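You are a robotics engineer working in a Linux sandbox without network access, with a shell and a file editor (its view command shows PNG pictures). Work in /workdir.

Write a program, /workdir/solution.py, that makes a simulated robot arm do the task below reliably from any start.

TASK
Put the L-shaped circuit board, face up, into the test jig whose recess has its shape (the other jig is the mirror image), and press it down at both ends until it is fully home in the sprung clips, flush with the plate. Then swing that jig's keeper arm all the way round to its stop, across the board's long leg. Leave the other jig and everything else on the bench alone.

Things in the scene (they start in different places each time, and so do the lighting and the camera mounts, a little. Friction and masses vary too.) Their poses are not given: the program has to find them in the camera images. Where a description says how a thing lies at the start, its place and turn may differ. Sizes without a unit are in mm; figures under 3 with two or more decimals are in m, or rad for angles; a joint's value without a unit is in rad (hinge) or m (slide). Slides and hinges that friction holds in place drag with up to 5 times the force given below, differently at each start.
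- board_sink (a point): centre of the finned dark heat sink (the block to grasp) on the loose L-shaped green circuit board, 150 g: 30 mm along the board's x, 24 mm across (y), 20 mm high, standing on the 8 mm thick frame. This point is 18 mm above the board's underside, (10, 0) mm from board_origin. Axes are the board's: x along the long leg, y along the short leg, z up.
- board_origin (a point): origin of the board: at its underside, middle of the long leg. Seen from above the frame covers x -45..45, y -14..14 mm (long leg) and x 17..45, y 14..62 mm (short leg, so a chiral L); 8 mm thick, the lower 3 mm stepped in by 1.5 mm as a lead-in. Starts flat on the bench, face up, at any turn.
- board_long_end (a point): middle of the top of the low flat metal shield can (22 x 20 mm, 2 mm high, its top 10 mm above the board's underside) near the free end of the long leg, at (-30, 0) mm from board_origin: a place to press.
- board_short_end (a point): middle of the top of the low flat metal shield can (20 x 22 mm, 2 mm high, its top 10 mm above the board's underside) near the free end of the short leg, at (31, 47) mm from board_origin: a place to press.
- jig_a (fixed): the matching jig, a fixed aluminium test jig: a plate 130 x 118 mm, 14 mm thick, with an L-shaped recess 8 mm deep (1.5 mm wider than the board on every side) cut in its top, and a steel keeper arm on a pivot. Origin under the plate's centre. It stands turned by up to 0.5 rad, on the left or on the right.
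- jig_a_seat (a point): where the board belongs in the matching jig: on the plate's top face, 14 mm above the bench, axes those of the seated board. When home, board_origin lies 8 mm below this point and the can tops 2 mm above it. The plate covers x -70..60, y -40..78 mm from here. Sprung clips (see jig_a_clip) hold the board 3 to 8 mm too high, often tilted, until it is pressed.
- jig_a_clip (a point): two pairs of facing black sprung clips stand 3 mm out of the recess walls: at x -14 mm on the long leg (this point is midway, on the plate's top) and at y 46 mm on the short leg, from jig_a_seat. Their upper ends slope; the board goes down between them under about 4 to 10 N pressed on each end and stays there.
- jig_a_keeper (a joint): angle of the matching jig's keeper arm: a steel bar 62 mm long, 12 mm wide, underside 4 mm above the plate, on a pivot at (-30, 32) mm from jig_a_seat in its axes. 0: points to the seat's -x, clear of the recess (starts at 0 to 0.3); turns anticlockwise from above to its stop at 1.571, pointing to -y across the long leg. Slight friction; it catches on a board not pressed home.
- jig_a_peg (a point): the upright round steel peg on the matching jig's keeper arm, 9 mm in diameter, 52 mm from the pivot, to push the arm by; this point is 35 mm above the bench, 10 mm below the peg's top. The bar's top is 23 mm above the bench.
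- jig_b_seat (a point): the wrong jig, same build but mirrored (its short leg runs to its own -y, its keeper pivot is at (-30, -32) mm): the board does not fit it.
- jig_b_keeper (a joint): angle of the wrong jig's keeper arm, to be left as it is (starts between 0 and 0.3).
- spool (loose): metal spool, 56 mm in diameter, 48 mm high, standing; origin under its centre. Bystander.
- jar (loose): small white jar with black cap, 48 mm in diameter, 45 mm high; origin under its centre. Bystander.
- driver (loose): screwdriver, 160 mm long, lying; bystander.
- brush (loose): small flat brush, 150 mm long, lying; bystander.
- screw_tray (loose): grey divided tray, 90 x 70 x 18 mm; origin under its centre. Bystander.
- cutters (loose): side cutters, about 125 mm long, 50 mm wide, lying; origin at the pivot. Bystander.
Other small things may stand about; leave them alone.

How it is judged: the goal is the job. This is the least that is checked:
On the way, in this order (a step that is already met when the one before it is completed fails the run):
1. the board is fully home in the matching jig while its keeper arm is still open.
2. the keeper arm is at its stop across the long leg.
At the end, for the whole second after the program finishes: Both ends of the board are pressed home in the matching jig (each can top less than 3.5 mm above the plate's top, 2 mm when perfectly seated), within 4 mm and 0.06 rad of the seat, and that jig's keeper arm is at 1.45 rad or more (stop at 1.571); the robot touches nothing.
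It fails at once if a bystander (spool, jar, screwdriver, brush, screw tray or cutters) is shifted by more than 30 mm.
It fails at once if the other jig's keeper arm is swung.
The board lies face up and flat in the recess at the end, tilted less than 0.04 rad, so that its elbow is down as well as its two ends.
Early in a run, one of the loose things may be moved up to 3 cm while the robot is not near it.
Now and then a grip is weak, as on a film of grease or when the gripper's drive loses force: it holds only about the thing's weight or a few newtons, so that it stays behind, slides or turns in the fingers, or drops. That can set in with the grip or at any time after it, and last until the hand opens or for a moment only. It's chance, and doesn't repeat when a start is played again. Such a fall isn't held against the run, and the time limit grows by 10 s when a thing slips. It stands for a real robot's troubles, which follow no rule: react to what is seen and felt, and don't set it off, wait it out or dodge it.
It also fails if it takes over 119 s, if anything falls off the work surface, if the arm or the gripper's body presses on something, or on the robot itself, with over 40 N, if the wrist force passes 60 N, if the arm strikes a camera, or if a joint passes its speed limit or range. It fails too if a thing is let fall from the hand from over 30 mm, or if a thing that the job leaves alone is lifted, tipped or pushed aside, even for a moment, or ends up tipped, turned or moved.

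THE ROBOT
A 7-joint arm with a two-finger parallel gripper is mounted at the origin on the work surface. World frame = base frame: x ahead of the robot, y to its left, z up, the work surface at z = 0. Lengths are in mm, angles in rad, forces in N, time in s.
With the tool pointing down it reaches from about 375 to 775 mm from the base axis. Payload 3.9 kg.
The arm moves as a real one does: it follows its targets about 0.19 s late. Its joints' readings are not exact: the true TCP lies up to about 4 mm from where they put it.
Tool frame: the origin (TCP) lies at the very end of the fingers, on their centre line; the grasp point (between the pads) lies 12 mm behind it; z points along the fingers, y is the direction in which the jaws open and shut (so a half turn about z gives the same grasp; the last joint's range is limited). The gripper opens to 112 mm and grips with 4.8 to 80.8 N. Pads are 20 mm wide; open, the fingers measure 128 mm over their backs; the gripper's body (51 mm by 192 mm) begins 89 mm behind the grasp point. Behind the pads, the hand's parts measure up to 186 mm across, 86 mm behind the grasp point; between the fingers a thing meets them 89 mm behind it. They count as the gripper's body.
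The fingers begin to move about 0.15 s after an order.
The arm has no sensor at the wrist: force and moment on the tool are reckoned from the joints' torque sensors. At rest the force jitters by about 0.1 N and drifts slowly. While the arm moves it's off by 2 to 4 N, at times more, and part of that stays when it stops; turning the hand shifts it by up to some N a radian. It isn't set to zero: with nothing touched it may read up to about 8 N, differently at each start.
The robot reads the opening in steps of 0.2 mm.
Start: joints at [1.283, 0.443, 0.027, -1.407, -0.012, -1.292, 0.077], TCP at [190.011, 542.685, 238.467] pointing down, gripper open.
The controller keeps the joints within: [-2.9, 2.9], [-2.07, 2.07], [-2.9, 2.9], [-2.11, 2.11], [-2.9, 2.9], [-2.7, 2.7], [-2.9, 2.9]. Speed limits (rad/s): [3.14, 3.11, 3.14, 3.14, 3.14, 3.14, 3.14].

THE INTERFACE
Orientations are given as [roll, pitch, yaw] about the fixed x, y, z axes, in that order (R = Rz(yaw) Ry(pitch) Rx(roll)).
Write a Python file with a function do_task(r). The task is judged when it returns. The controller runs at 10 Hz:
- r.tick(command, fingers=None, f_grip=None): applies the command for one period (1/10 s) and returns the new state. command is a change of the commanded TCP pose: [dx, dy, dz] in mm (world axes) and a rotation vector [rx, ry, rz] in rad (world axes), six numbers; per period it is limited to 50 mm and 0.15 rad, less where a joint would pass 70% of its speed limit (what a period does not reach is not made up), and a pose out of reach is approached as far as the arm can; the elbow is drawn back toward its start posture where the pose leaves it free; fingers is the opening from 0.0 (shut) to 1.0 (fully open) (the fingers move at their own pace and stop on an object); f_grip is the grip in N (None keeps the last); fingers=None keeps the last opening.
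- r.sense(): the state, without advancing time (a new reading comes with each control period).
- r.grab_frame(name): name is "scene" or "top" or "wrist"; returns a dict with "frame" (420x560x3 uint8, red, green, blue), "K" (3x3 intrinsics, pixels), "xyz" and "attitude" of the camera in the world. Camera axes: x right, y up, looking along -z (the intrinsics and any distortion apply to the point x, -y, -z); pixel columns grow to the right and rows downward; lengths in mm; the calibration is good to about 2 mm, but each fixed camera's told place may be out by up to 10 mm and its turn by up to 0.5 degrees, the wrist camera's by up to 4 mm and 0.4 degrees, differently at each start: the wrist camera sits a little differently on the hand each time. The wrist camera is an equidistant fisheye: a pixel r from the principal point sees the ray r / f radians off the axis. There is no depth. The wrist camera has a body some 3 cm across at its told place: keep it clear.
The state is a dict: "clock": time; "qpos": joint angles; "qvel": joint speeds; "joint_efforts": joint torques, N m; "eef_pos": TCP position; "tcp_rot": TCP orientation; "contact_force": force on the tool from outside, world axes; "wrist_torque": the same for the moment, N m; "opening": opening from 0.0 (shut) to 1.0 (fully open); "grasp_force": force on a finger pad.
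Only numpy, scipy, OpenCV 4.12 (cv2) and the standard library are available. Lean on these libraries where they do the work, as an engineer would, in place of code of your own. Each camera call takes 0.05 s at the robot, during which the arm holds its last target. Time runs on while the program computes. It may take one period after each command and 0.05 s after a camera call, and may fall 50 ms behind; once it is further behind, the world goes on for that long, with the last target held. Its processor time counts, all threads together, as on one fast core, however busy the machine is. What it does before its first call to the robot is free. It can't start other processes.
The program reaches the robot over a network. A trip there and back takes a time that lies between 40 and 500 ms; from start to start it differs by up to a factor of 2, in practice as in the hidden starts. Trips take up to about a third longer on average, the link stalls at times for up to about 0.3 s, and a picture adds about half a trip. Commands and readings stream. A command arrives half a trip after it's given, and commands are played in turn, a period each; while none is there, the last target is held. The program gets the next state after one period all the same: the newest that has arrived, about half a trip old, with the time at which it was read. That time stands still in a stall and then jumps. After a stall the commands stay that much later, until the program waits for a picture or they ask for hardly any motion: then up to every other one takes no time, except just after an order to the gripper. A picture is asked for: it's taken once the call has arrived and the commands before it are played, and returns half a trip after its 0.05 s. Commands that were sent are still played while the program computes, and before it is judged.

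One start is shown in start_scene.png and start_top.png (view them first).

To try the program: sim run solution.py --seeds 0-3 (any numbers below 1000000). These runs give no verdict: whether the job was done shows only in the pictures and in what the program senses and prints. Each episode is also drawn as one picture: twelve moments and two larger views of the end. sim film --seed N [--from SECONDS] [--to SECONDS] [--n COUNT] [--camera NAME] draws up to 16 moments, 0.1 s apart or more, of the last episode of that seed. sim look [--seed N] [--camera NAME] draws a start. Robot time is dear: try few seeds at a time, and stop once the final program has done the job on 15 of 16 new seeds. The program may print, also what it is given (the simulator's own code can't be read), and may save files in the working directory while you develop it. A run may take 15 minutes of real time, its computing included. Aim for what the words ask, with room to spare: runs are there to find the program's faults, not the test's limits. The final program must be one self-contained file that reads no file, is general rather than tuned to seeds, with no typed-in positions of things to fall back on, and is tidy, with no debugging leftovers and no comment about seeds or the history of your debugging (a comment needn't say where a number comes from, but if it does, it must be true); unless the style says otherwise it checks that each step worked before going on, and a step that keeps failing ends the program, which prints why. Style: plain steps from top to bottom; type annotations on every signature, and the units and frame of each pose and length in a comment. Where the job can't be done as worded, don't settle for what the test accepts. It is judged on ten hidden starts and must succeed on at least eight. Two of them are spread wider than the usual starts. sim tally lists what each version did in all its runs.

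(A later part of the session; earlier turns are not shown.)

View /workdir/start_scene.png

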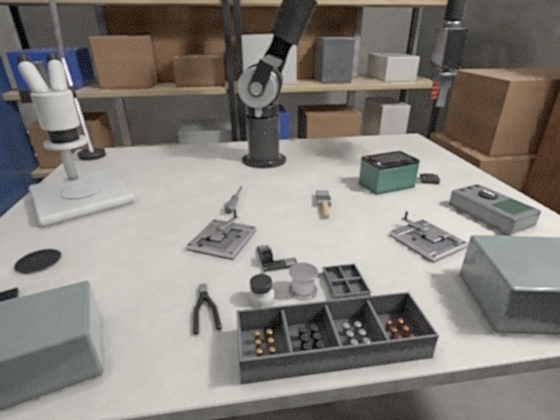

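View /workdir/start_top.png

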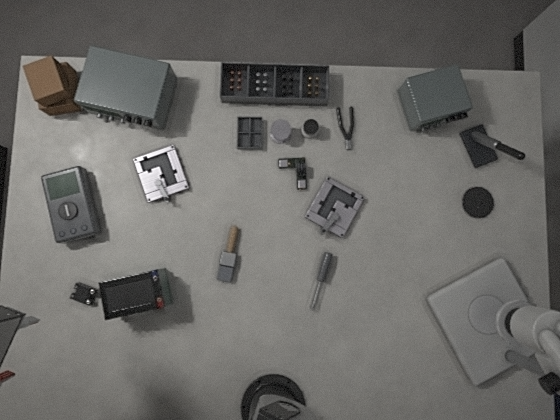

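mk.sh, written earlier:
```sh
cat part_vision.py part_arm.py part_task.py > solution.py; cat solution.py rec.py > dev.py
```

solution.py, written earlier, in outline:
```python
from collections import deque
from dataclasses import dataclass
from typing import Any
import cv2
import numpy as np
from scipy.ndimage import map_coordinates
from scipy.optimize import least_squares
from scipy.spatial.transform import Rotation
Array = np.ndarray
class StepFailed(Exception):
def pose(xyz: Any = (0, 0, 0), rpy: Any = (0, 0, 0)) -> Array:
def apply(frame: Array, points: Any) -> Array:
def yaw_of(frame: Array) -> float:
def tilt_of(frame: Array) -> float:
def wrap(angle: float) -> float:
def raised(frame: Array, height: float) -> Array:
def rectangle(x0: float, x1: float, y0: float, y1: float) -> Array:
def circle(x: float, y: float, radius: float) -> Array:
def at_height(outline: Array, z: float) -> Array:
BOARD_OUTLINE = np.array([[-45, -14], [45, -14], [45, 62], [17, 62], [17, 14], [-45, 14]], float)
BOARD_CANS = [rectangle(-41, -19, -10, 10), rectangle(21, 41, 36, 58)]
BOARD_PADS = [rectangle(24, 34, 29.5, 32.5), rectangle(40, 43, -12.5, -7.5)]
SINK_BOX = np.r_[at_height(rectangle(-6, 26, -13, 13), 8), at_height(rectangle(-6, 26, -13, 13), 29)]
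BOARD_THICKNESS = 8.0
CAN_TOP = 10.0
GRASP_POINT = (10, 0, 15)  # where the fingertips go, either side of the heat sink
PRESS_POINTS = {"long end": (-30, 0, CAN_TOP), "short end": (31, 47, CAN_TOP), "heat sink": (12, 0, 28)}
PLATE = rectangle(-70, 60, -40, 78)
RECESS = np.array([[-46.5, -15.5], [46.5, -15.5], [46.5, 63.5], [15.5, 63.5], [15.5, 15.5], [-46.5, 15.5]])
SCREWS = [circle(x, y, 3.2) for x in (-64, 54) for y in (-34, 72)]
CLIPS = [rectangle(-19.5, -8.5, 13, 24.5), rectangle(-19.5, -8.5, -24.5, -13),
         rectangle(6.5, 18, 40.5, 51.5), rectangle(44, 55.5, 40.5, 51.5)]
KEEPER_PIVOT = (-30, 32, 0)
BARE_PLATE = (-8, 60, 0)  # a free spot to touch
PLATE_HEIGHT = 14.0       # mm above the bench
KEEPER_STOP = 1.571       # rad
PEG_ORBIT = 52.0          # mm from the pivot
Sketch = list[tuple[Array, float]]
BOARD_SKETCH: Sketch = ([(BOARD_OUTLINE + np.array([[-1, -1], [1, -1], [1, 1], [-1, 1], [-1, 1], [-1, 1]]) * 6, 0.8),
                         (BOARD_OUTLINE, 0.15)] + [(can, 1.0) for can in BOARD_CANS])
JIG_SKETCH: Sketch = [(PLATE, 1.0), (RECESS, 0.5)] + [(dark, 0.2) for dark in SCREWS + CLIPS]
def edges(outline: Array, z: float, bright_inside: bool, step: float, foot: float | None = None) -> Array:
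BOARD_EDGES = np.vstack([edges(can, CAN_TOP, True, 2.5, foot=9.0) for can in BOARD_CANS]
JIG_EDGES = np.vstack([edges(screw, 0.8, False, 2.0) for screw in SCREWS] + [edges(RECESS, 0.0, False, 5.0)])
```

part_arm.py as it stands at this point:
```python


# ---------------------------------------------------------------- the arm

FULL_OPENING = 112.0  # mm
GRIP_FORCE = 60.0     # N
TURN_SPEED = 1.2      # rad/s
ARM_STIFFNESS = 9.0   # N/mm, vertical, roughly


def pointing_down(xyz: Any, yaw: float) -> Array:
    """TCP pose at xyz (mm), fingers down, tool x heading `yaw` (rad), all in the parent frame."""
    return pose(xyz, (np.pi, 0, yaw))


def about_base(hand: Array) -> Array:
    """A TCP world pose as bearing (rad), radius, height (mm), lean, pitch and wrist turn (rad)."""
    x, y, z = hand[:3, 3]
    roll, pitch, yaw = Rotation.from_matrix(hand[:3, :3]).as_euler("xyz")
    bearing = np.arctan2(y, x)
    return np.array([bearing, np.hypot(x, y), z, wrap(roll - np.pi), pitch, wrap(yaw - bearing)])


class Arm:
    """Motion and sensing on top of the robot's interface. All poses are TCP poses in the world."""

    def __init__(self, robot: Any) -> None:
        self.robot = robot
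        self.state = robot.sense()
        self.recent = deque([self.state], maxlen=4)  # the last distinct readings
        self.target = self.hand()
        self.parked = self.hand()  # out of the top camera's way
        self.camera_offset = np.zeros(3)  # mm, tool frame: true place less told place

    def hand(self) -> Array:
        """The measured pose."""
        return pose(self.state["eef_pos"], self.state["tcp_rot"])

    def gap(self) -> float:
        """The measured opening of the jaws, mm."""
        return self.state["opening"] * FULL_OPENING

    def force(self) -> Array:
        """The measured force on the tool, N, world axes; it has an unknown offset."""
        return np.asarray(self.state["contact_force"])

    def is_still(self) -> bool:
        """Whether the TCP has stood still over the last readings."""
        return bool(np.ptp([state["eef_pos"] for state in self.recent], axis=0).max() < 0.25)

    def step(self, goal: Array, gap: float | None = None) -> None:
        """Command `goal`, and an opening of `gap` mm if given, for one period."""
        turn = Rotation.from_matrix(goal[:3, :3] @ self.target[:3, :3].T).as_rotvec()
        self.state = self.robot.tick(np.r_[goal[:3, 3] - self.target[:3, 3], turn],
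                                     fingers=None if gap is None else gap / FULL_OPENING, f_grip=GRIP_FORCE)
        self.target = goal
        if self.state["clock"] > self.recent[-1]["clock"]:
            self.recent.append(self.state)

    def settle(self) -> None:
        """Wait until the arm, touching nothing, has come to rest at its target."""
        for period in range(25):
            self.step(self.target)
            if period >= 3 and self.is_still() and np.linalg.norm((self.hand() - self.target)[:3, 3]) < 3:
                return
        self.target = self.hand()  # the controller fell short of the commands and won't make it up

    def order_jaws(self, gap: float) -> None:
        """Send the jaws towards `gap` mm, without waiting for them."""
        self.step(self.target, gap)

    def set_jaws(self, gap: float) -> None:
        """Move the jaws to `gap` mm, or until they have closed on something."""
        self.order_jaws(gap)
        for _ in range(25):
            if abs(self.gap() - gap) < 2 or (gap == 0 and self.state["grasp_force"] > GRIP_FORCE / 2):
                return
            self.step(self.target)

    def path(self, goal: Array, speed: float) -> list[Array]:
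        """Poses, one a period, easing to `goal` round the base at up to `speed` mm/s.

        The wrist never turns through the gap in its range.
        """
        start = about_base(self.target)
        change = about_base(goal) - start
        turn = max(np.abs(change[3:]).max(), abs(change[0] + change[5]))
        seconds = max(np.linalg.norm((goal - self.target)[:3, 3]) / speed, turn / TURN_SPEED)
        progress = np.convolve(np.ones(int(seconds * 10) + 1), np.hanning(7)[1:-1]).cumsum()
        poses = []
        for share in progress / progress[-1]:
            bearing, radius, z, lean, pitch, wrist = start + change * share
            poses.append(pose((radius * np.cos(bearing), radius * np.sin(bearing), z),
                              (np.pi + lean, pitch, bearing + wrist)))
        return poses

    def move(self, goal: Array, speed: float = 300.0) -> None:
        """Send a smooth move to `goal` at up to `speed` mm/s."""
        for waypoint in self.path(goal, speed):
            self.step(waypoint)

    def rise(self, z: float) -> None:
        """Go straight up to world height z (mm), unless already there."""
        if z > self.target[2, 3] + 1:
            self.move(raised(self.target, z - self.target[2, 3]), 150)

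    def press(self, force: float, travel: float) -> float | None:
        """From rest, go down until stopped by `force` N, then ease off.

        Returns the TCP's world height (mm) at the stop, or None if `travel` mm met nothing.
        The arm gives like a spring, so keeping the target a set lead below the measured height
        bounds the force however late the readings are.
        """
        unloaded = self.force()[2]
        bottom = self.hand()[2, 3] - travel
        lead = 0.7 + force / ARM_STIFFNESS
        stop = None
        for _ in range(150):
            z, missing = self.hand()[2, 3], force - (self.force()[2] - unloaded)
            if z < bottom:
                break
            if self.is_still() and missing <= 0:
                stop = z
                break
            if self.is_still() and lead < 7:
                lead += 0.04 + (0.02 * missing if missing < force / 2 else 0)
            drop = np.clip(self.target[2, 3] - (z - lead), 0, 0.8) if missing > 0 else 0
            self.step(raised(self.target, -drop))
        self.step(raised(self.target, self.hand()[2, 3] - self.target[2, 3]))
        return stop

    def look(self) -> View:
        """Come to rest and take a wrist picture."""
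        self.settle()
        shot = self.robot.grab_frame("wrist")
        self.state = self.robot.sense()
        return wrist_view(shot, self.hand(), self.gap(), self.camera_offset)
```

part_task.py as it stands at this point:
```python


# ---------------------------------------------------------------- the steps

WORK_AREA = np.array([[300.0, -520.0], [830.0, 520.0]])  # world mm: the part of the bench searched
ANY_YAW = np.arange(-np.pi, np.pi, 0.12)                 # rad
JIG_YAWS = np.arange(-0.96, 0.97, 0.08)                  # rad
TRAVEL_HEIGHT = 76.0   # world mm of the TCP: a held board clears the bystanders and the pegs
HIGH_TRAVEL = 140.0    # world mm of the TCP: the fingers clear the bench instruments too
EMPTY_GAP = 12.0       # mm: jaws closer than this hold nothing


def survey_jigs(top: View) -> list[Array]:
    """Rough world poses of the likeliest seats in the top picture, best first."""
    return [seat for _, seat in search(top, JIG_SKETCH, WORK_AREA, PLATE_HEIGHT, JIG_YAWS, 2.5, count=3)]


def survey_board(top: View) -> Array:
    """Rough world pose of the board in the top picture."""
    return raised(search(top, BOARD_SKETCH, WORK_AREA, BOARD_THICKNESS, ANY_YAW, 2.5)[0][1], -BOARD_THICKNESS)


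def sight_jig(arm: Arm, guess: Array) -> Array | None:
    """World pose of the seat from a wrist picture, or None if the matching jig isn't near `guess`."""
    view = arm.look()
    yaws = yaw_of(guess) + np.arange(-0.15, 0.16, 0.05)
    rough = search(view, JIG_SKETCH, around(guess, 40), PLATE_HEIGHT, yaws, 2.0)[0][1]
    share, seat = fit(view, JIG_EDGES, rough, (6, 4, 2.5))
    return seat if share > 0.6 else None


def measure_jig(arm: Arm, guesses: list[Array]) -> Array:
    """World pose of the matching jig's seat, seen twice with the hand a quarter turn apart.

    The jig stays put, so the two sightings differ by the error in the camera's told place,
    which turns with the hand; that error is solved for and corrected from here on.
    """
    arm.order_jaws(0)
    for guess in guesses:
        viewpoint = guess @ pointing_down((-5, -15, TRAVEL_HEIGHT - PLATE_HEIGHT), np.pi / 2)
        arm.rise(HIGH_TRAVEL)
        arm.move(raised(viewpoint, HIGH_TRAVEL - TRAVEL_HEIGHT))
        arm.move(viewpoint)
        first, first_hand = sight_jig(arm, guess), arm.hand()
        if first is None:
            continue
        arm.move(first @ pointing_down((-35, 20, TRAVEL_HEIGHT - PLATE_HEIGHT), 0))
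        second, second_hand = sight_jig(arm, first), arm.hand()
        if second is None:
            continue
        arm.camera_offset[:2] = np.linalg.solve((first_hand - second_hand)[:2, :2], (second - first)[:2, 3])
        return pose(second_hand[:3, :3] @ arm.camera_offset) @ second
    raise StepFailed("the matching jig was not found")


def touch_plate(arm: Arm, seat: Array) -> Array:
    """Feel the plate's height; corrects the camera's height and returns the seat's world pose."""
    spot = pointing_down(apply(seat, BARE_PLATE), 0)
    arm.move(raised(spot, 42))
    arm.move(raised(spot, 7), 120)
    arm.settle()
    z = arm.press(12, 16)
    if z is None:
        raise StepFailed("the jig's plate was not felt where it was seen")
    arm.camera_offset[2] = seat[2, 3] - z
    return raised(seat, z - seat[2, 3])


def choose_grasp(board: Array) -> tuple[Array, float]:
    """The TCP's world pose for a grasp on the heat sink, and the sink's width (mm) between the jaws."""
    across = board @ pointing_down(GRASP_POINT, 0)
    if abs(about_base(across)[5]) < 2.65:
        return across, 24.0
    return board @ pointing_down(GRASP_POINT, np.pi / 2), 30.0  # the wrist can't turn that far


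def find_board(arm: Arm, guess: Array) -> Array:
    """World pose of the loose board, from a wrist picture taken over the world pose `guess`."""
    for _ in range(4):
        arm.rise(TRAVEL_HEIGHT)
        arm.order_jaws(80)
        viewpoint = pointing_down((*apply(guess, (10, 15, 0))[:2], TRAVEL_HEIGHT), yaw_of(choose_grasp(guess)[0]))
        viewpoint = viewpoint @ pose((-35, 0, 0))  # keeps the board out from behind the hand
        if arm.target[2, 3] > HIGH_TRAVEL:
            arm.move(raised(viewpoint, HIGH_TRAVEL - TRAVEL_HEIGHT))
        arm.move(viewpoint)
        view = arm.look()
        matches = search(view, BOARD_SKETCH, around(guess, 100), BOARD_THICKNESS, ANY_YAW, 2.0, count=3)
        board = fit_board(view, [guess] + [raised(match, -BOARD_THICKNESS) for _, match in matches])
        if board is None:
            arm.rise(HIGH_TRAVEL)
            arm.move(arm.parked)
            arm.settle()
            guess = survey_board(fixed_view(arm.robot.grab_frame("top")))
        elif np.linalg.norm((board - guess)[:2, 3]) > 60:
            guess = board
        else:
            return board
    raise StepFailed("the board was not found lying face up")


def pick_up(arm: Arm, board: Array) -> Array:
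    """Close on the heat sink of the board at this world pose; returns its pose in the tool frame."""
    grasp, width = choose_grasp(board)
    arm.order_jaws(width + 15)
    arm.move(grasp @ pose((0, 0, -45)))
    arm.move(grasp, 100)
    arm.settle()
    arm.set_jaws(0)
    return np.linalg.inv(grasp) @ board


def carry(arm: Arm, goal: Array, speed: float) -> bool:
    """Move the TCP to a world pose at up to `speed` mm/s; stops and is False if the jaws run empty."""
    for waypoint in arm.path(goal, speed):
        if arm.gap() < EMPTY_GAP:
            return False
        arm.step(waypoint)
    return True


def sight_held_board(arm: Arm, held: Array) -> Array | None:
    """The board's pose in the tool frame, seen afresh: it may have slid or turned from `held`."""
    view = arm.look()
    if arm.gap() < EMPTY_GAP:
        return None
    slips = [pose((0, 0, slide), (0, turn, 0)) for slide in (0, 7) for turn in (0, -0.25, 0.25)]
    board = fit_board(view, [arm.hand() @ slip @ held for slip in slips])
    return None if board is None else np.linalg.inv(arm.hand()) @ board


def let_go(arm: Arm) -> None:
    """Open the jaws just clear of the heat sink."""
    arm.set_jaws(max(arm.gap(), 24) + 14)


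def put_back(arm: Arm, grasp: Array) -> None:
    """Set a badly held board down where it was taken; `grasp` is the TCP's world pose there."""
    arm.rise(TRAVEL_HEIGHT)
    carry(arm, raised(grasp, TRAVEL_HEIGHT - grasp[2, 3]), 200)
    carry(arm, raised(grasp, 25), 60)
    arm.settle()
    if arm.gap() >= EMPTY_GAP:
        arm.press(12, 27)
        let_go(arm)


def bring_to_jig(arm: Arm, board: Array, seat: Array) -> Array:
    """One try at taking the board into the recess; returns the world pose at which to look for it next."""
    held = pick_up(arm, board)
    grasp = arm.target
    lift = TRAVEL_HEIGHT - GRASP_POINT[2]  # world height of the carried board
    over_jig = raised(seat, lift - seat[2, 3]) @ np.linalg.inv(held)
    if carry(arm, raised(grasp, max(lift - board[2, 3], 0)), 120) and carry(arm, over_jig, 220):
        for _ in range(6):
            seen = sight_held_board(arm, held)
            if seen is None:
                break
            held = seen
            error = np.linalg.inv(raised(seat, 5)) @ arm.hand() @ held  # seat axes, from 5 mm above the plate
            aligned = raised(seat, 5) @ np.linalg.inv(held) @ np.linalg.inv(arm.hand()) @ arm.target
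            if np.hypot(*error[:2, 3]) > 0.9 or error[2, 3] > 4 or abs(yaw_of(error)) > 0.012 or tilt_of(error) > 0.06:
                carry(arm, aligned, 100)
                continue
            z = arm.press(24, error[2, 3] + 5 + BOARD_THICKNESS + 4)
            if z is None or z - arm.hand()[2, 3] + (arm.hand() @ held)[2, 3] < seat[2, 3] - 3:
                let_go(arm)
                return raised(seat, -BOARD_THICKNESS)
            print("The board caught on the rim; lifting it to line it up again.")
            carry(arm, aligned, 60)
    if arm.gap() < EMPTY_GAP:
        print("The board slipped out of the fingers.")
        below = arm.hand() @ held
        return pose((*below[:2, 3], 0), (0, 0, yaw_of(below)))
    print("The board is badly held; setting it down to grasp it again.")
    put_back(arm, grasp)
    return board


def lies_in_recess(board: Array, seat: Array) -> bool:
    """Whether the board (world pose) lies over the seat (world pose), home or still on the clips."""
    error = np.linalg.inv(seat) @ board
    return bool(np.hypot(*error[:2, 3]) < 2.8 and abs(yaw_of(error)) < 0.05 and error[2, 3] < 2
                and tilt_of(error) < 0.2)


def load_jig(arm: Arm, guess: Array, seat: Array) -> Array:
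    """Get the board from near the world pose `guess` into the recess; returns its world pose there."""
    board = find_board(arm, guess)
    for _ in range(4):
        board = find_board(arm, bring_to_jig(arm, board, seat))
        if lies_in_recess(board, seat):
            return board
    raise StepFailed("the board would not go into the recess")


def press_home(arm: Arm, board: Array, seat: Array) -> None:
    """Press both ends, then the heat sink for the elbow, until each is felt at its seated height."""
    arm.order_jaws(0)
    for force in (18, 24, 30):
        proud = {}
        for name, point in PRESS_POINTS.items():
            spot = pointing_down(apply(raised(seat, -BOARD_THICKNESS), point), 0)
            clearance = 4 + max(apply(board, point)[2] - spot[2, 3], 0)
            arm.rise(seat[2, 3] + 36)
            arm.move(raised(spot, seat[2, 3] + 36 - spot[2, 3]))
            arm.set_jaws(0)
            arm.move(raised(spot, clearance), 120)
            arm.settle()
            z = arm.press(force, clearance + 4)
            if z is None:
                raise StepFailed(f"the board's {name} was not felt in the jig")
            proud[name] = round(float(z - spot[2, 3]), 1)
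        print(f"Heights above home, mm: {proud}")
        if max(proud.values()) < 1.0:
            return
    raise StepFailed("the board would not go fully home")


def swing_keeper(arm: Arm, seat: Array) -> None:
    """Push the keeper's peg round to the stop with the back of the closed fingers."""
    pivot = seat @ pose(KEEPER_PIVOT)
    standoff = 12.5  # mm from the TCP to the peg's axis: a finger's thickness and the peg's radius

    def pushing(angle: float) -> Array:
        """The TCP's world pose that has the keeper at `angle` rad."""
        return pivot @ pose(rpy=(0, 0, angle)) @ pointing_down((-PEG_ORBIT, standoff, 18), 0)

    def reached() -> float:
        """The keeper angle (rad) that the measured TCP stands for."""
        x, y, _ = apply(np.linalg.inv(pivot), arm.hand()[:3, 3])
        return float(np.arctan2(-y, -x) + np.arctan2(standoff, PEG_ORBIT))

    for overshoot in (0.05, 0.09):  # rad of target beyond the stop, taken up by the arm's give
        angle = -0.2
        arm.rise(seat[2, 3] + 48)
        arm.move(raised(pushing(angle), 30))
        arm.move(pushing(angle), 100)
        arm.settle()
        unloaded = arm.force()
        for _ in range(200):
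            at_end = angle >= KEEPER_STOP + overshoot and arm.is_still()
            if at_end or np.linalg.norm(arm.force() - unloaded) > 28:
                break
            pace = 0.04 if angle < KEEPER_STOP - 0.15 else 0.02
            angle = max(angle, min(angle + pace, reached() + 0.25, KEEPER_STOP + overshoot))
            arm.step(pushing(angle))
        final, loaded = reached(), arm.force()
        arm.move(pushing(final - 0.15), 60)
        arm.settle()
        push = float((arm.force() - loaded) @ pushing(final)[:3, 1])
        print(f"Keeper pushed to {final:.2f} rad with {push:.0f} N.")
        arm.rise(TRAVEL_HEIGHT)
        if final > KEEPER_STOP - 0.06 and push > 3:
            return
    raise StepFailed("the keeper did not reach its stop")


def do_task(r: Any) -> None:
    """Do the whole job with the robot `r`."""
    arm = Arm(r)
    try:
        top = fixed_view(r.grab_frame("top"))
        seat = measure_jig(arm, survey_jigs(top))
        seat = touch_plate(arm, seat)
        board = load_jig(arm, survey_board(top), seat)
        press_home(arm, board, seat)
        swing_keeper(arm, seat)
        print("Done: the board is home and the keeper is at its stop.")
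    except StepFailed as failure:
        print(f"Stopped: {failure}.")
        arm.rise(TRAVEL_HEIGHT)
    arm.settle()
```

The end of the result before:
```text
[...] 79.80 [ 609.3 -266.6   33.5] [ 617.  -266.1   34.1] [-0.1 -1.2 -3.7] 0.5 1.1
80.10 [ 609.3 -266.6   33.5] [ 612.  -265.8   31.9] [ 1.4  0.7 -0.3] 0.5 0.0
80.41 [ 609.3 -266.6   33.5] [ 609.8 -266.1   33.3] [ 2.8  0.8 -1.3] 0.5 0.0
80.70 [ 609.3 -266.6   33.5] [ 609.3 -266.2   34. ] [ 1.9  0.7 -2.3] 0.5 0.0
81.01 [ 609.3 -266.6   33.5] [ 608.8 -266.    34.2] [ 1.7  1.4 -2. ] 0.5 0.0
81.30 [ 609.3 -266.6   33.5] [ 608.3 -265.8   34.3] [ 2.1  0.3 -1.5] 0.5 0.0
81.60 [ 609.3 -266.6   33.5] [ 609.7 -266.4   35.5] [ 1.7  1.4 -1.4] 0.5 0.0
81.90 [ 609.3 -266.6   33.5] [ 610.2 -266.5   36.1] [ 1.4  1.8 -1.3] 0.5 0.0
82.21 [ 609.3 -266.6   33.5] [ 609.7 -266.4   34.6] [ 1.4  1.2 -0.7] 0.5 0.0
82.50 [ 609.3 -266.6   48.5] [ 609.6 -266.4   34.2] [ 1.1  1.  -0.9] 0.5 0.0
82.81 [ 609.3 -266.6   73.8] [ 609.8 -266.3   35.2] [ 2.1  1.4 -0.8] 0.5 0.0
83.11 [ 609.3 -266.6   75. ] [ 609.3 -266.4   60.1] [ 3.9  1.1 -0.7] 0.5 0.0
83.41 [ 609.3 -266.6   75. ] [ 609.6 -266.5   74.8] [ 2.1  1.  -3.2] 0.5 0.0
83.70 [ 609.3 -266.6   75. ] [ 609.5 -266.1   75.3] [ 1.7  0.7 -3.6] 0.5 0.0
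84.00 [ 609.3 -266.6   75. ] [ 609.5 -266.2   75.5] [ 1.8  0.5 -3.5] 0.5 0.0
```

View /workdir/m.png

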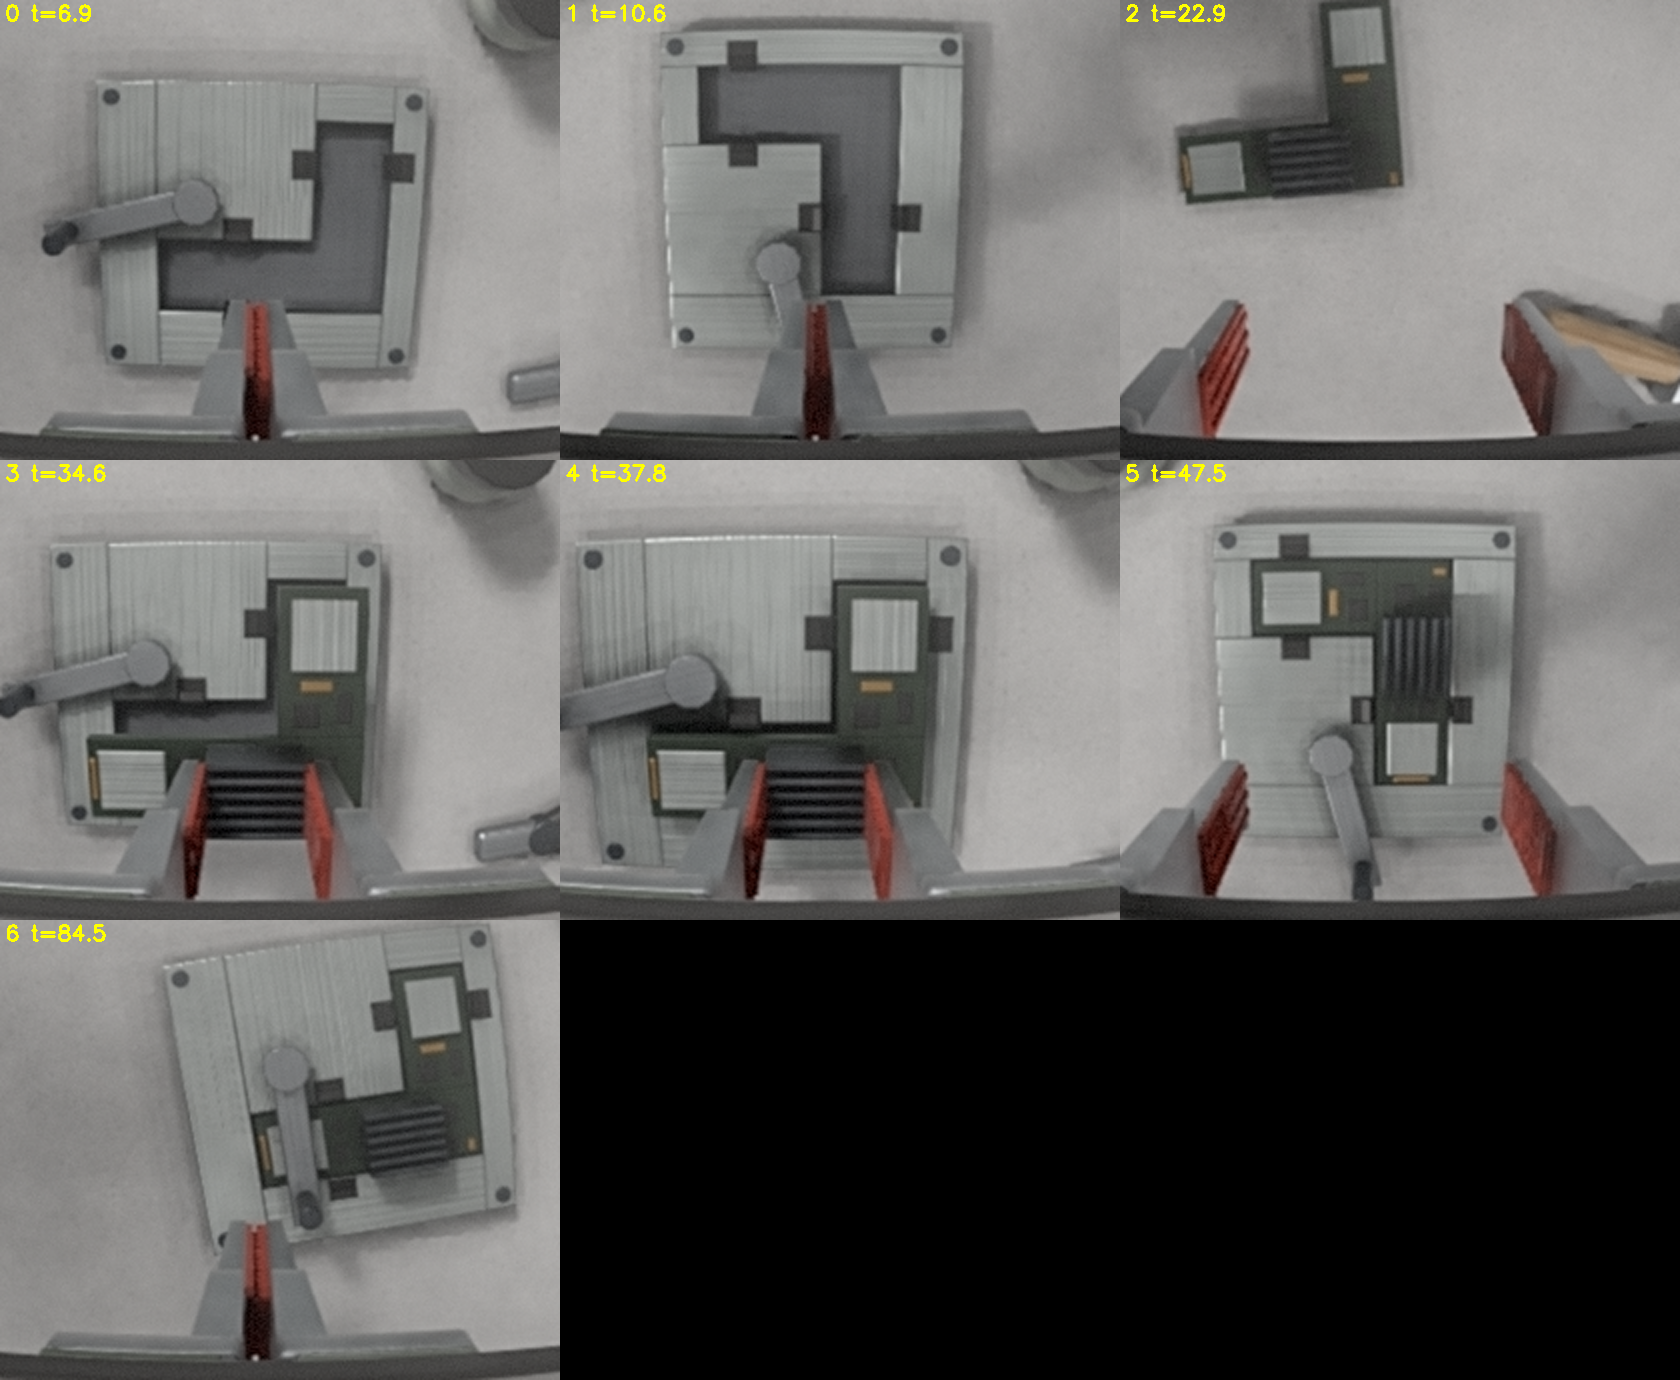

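```bash
cd /workdir; python3 - <<'E'
def rep(s,a,b):
    assert s.count(a)==1,a
    return s.replace(a,b)
s=open('part_arm.py').read()
s=rep(s,'''    def is_still(self) -> bool:
        """Whether the TCP has stood still over the last readings."""
        return bool(np.ptp([state["eef_pos"] for state in self.recent], axis=0).max() < 0.25)''',
'''    def is_still(self, within: float = 0.25) -> bool:
        """Whether the TCP has stayed `within` mm of one place over the last readings."""
        return bool(np.ptp([state["eef_pos"] for state in self.recent], axis=0).max() < within)''')
a=s.index("    def settle("); b=s.index("    def order_jaws")
s=s[:a]+'''    def settle(self, within: float = 2.0) -> None:
        """Wait until the arm, touching nothing, is at its target and still to `within` mm."""
        for period in range(25):
            self.step(self.target)
            arrived = np.linalg.norm((self.hand() - self.target)[:3, 3]) < 3
            if period >= 3 and arrived and self.is_still(within):
                return
        if not arrived:  # the controller fell short of the commands and won't make it up
            self.target = self.hand()

'''+s[b:]
s=rep(s,'self.state["grasp_force"] > GRIP_FORCE / 2','self.state["grasp_force"] > 2')
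s=rep(s,'ARM_STIFFNESS = 9.0 ','ARM_STIFFNESS = 7.0 ')
s=rep(s,'''lead += 0.04 + (0.02 * missing if missing < force / 2 else 0)''','''lead += 0.15 if missing < 0.7 * force else 0.04''')
s=rep(s,'''        self.settle()
        shot''','''        self.settle(0.7)
        shot''')
s=rep(s,"0, 0.8) if missing","0, 1.0) if missing")
open('part_arm.py','w').write(s)

s=open('part_task.py').read()
a=s.index("def bring_to_jig"); b=s.index("def lies_in_recess")
s=s[:a]+'''def line_up(arm: Arm, held: Array, seat: Array) -> Array | None:
    """Bring the held board just over the recess by sight.

    `held` and the result are the board's pose in the tool frame; None if it can't be seen or lined up.
    """
    hover = raised(seat, HOVER)
    for tolerance in (0.8, 0.8, 1.0, 1.3, 1.5):  # mm
        held = sight_held_board(arm, held)
        if held is None:
            return None
        board = arm.hand() @ held
        error = np.linalg.inv(hover) @ board
        if (np.hypot(*error[:2, 3]) < tolerance and abs(yaw_of(error)) < tolerance / 60
                and error[2, 3] < 4 and tilt_of(error) < 0.08):
            return held
        carry(arm, hover @ np.linalg.inv(board) @ arm.target, 100)
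    return None


def lower_into_recess(arm: Arm, held: Array, seat: Array) -> bool:
    """Line the held board up, push it into the recess and let go; False if it is lost or badly held."""
    for last_try in (False, True):
        held = line_up(arm, held, seat)
        if held is None:
            return False
        hovering = arm.target
        stop = arm.press(22, (arm.hand() @ held - seat)[2, 3] + BOARD_THICKNESS + 4)
        if stop is None or last_try or (arm.hand() @ held - seat)[2, 3] < -5:
            break
        print("The board caught on the way in; lifting it to line it up again.")
        carry(arm, hovering, 60)
    let_go(arm)
    return True


def bring_to_jig(arm: Arm, board: Array, seat: Array) -> Array:
    """One try at taking the board into the recess; returns the world pose at which to look for it next."""
    held = pick_up(arm, board)
    grasp = arm.target
    height = TRAVEL_HEIGHT - GRASP_POINT[2]  # world mm of the carried board's underside
    if (carry(arm, raised(grasp, height - board[2, 3]), 120)
            and carry(arm, raised(seat, height - seat[2, 3]) @ np.linalg.inv(held), 250)
            and lower_into_recess(arm, held, seat)):
        return raised(seat, -BOARD_THICKNESS)
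    if arm.gap() < EMPTY_GAP:
        print("The board slipped out of the fingers.")
        last_held = arm.hand() @ held
        return pose((*last_held[:2, 3], 0), (0, 0, yaw_of(last_held)))
    print("The board is badly held; setting it down to grasp it again.")
    put_back(arm, grasp)
    return board


'''+s[b:]
s=rep(s,"EMPTY_GAP = 12.0 ","HOVER = 4.0            # mm above the plate at which the board is lined up\nEMPTY_GAP = 12.0 ")
s=rep(s,"(18, 24, 30)","(15, 22, 28)")
s=rep(s,"(0.05, 0.09)","(0.07, 0.11)")
s=rep(s,"clearance = 4 + max","clearance = 3 + max")
s=rep(s,"arm.press(12, 16)","arm.press(12, 16)")
open('part_task.py','w').write(s)
E
cat > fin.py <<'E'
# offline check of the end state from the last wrist picture, independent of the touch readings
from solution import *
import pickle,sys
ims=[]
for n in sys.argv[1:]:
    sh,log=pickle.load(open(n,'rb')); seat,off=pickle.load(open(n+'.seat','rb'))
    f=sh[-1];s=f['s'];v=wrist_view(f,pose(s['eef_pos'],s['tcp_rot']),0,off)
    q,S=fit(v,JIG_EDGES[:64],seat,(4,2.5)); qb,B=fit(v,BOARD_EDGES,raised(S,-8),(3,2.5),False,SINK_BOX); E=np.linalg.inv(S)@B
    x,y=np.meshgrid(np.arange(-75,65,.4),np.arange(82,-45,-.4))
    im=cv2.remap(f['frame'][...,::-1].copy(),v.project(apply(S,np.dstack([x,y,0*x+9]))).astype(np.float32),None,cv2.INTER_CUBIC)
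    def sc(a):
        r=np.arange(12,44.);t=0
        for side in(-6,6):
            g=[sample(v.grey,v.project(apply(S@pose(KEEPER_PIVOT,(0,0,a)),np.c_[-r,0*r+side+d,0*r+9]))) for d in(-.8,.8)]
            t+=np.sqrt(abs(g[0]-g[1])).mean()
        return t
    A=np.arange(0,1.7,.005); a=A[np.argmax([sc(a) for a in A])]
    P=apply(pose(KEEPER_PIVOT,(0,0,1.571)),at_height(rectangle(-60,0,-6,6),0))
    for p in P: cv2.circle(im,(int((p[0]+75)/.4),int((82-p[1])/.4)),2,(0,0,255),-1)
    cv2.putText(im,'%s k=%.2f'%(n[-9:-4],a),(3,15),0,.5,(0,255,255),1); ims.append(im)
    print(n,'keeper %.3f'%a,'board',E[:3,3].round(1),round(yaw_of(E),3),'fit',round(q,2),round(qb,2))
while len(ims)%4: ims.append(ims[0]*0)
cv2.imwrite('m.png',np.vstack([np.hstack(ims[i:i+4]) for i in range(0,len(ims),4)]))
E
sh mk.sh; sim run dev.py --seeds 3-8 | tee o.txt; python3 fin.py $(grep -o 'd/run.*pkl' o.txt)
```

View /workdir/m.png

```text
seed 3: ran (62.86 s, 2.28 s of it while the program computed)
  peaks (forces smoothed over 0.04 s; joint_speed as a share of its limit): {'wrist_N': 32.95, 'joint_speed': 0.33}
  printed:
      6.5 sight_jig [ 561.17 -300.2    15.44    0.      0.      0.1 ] best 0.98
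      9.9 sight_jig [ 561.62 -299.85   15.5     0.      0.      0.1 ] best 0.97
       off [-0.09  0.4   0.06]
     14.3 touch_plate [ 561.58 -300.25   15.45    0.      0.      0.1 ] 
     19.6 find_board [517.76 -98.62   1.04   0.     0.     0.78] best 0.99
     27.0 sight_held_board [-0.26 -0.04 46.43  0.    0.   -0.01] best 1.00
     29.4 sight_held_board [-0.25  0.15  3.04  0.    0.   -0.  ] best 1.00
     36.4 find_board [ 562.64 -300.2     7.7     0.      0.      0.11] best 1.00
     36.4 load_jig [ 1.06 -0.05 -7.75  0.    0.    0.01] 
    Heights above home, mm: {'long end': 0.0, 'short end': 0.1, 'heat sink': 0.2}
    Keeper pushed to 1.57 rad with 12 N.
    Done: the board is home and the keeper is at its stop.
    d/run_17992219159.pkl
seed 4: ran (70.24 s, 2.84 s of it while the program computed)
  peaks (forces smoothed over 0.04 s; joint_speed as a share of its limit): {'wrist_N': 26.85, 'joint_speed': 0.35}
  printed:
      5.4 sight_jig [611.11 317.25  10.83   0.     0.    -0.4 ] best 0.97
      9.4 sight_jig [611.57 316.39  10.94   0.     0.    -0.4 ] best 0.97
       off [-0.69  0.07 -4.91]
     13.4 touch_plate [610.91 316.59  15.85   0.     0.    -0.4 ] 
     18.6 find_board [658.23 125.76   2.28   0.     0.    -0.9 ] best 0.99
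     25.5 sight_held_board [ 0.52 -0.07 47.61  0.    0.   -0.01] best 1.00
     27.8 sight_held_board [-0.57 -0.61  3.28 -0.    0.    0.  ] best 1.00
     29.4 sight_held_board [ 0.7   0.81  4.76  0.    0.   -0.  ] best 1.00
     31.0 sight_held_board [-0.04 -0.11  4.09 -0.    0.    0.  ] best 1.00
     38.5 find_board [611.92 316.53  10.18  -0.01  -0.06  -0.39] best 0.99
     38.5 load_jig [ 0.95  0.34 -5.67 -0.01 -0.06  0.01] 
    Heights above home, mm: {'long end': -0.2, 'short end': -0.0, 'heat sink': -0.2}
    Keeper pushed to 1.58 rad with 20 N.
    Done: the board is home and the keeper is at its stop.
    d/run_17992219249.pkl
seed 5: ran (65.38 s, 2.42 s of it while the program computed)
  peaks (forces smoothed over 0.04 s; joint_speed as a share of its limit): {'wrist_N': 37.66, 'joint_speed': 0.36}
  printed:
      6.6 sight_jig [ 622.3  -309.57   12.41    0.      0.     -0.21] best 0.98
     10.0 sight_jig [ 623.22 -313.78   12.14    0.      0.     -0.2 ] best 0.99
       off [-2.92 -1.06 -3.51]
     13.6 touch_plate [ 620.58 -312.15   15.64    0.      0.     -0.2 ] 
     20.1 find_board [559.29  50.58   2.23   0.     0.    -1.93] best 0.93
     27.7 sight_held_board [-1.66  0.8  46.31  0.    0.   -0.01] best 1.00
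     30.1 sight_held_board [ 0.4  -0.04  4.24  0.    0.   -0.  ] best 1.00
     37.0 find_board [ 621.18 -312.67    9.99    0.      0.     -0.2 ] best 0.93
     37.0 load_jig [ 0.69 -0.39 -5.65  0.    0.    0.01] 
    Heights above home, mm: {'long end': -0.0, 'short end': 0.1, 'heat sink': 0.1}
    Keeper pushed to 1.58 rad with 15 N.
    Done: the board is home and the keeper is at its stop.
    d/run_17992219200.pkl
seed 6: stopped at 43.64 s: the force at the wrist passed 60 N (43.64 s, 2.31 s of it while the program computed)
  peaks (forces smoothed over 0.04 s; joint_speed as a share of its limit): {'wrist_N': 60.03, 'joint_speed': 0.36}
  printed:
      5.2 sight_jig [479.1  172.76  16.28   0.     0.    -0.11] best 0.98
      8.9 sight_jig [477.47 172.56  16.43   0.     0.    -0.11] best 0.97
       off [ 0.59 -1.03  1.18]
     14.3 touch_plate [478.18 173.51  15.25   0.     0.    -0.11] 
     21.6 find_board [ 620.89 -154.94    2.15    0.      0.      2.34] best 0.99
    The board slipped out of the fingers.
     28.7 find_board [ 619.65 -151.53    1.66    0.06    0.      2.3 ] best 0.98
     37.2 sight_held_board [-0.6  -0.12 46.73  0.    0.   -0.01] best 0.98
     40.3 sight_held_board [-0.05  0.04  3.87  0.    0.   -0.  ] best 1.00
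    d/run_17992219091.pkl
seed 7: ran (64.33 s, 2.39 s of it while the program computed)
  peaks (forces smoothed over 0.04 s; joint_speed as a share of its limit): {'wrist_N': 31.56, 'joint_speed': 0.35}
  printed:
      6.8 sight_jig [ 578.88 -352.44   14.7     0.      0.     -0.26] best 0.96
     10.0 sight_jig [ 579.8  -350.93   14.62    0.      0.     -0.26] best 0.96
       off [ 0.64  1.12 -0.99]
     14.5 touch_plate [ 580.14 -352.18   15.62    0.      0.     -0.26] 
     20.0 find_board [ 572.37 -122.33    5.59   -0.08   -0.1    -0.96] best 0.98
     26.9 sight_held_board [-1.35  2.8  42.66  0.13  0.12 -0.01] best 0.98
     29.2 sight_held_board [-0.49 -0.26  4.21  0.    0.   -0.  ] best 0.98
     36.5 find_board [ 581.11 -352.93    9.73    0.      0.     -0.25] best 0.93
     36.5 load_jig [ 1.13 -0.48 -5.88  0.    0.    0.01] 
    Heights above home, mm: {'long end': 0.0, 'short end': 0.1, 'heat sink': 0.1}
    Keeper pushed to 1.57 rad with 13 N.
    Done: the board is home and the keeper is at its stop.
    d/run_17992219870.pkl
seed 8: ran (64.3 s, 2.52 s of it while the program computed)
  peaks (forces smoothed over 0.04 s; joint_speed as a share of its limit): {'wrist_N': 31.05, 'joint_speed': 0.34}
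  printed:
      5.1 sight_jig [503.7  305.48  14.46   0.     0.     0.3 ] best 0.97
      8.5 sight_jig [502.6  307.46  14.37   0.     0.     0.3 ] best 0.96
       off [ 1.32  0.88 -1.07]
     13.8 touch_plate [504.12 307.01  15.44   0.     0.     0.3 ] 
     19.3 find_board [534.11 -59.32   2.08   0.     0.    -1.79] best 0.96
     26.9 sight_held_board [-0.4   0.22 45.81  0.    0.   -0.01] best 0.98
     29.7 sight_held_board [ 0.92 -0.16  5.04  0.    0.    0.  ] best 1.00
     31.2 sight_held_board [-0.06 -0.02  4.1   0.    0.   -0.  ] best 1.00
     37.5 find_board [504.41 307.54   8.08   0.     0.     0.3 ] best 1.00
     37.5 load_jig [ 0.43  0.42 -7.35  0.    0.    0.  ] 
    Heights above home, mm: {'long end': -0.1, 'short end': 0.1, 'heat sink': 0.0}
    Keeper pushed to 1.57 rad with 14 N.
    Done: the board is home and the keeper is at its stop.
    d/run_17992219942.pkl
seed 3 drawn, picture: /workdir/pics/film_11_3.png
seed 4 drawn, picture: /workdir/pics/film_11_4.png
seed 5 drawn, picture: /workdir/pics/film_11_5.png
seed 6 drawn, picture: /workdir/pics/film_11_6.png
seed 7 drawn, picture: /workdir/pics/film_11_7.png
seed 8 drawn, picture: /workdir/pics/film_11_8.png
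6 run
d/run_17992219159.pkl keeper 1.590 board [ 0.8  0.6 -7.5] 0.009 fit 1.0 0.83
d/run_17992219249.pkl keeper 1.570 board [ 0.2  0.3 -7.9] 0.01 fit 1.0 0.89
d/run_17992219200.pkl keeper 1.550 board [ 0.5 -0.2 -8.4] 0.008 fit 1.0 0.89
d/run_17992219091.pkl keeper 1.610 board [0.  0.7 0.5] 0.019 fit 0.8 0.86
d/run_17992219870.pkl keeper 1.585 board [ 0.7  0.  -7.6] 0.011 fit 1.0 0.84
d/run_17992219942.pkl keeper 1.565 board [-0.   0.7 -7.5] 0.004 fit 1.0 0.9
```

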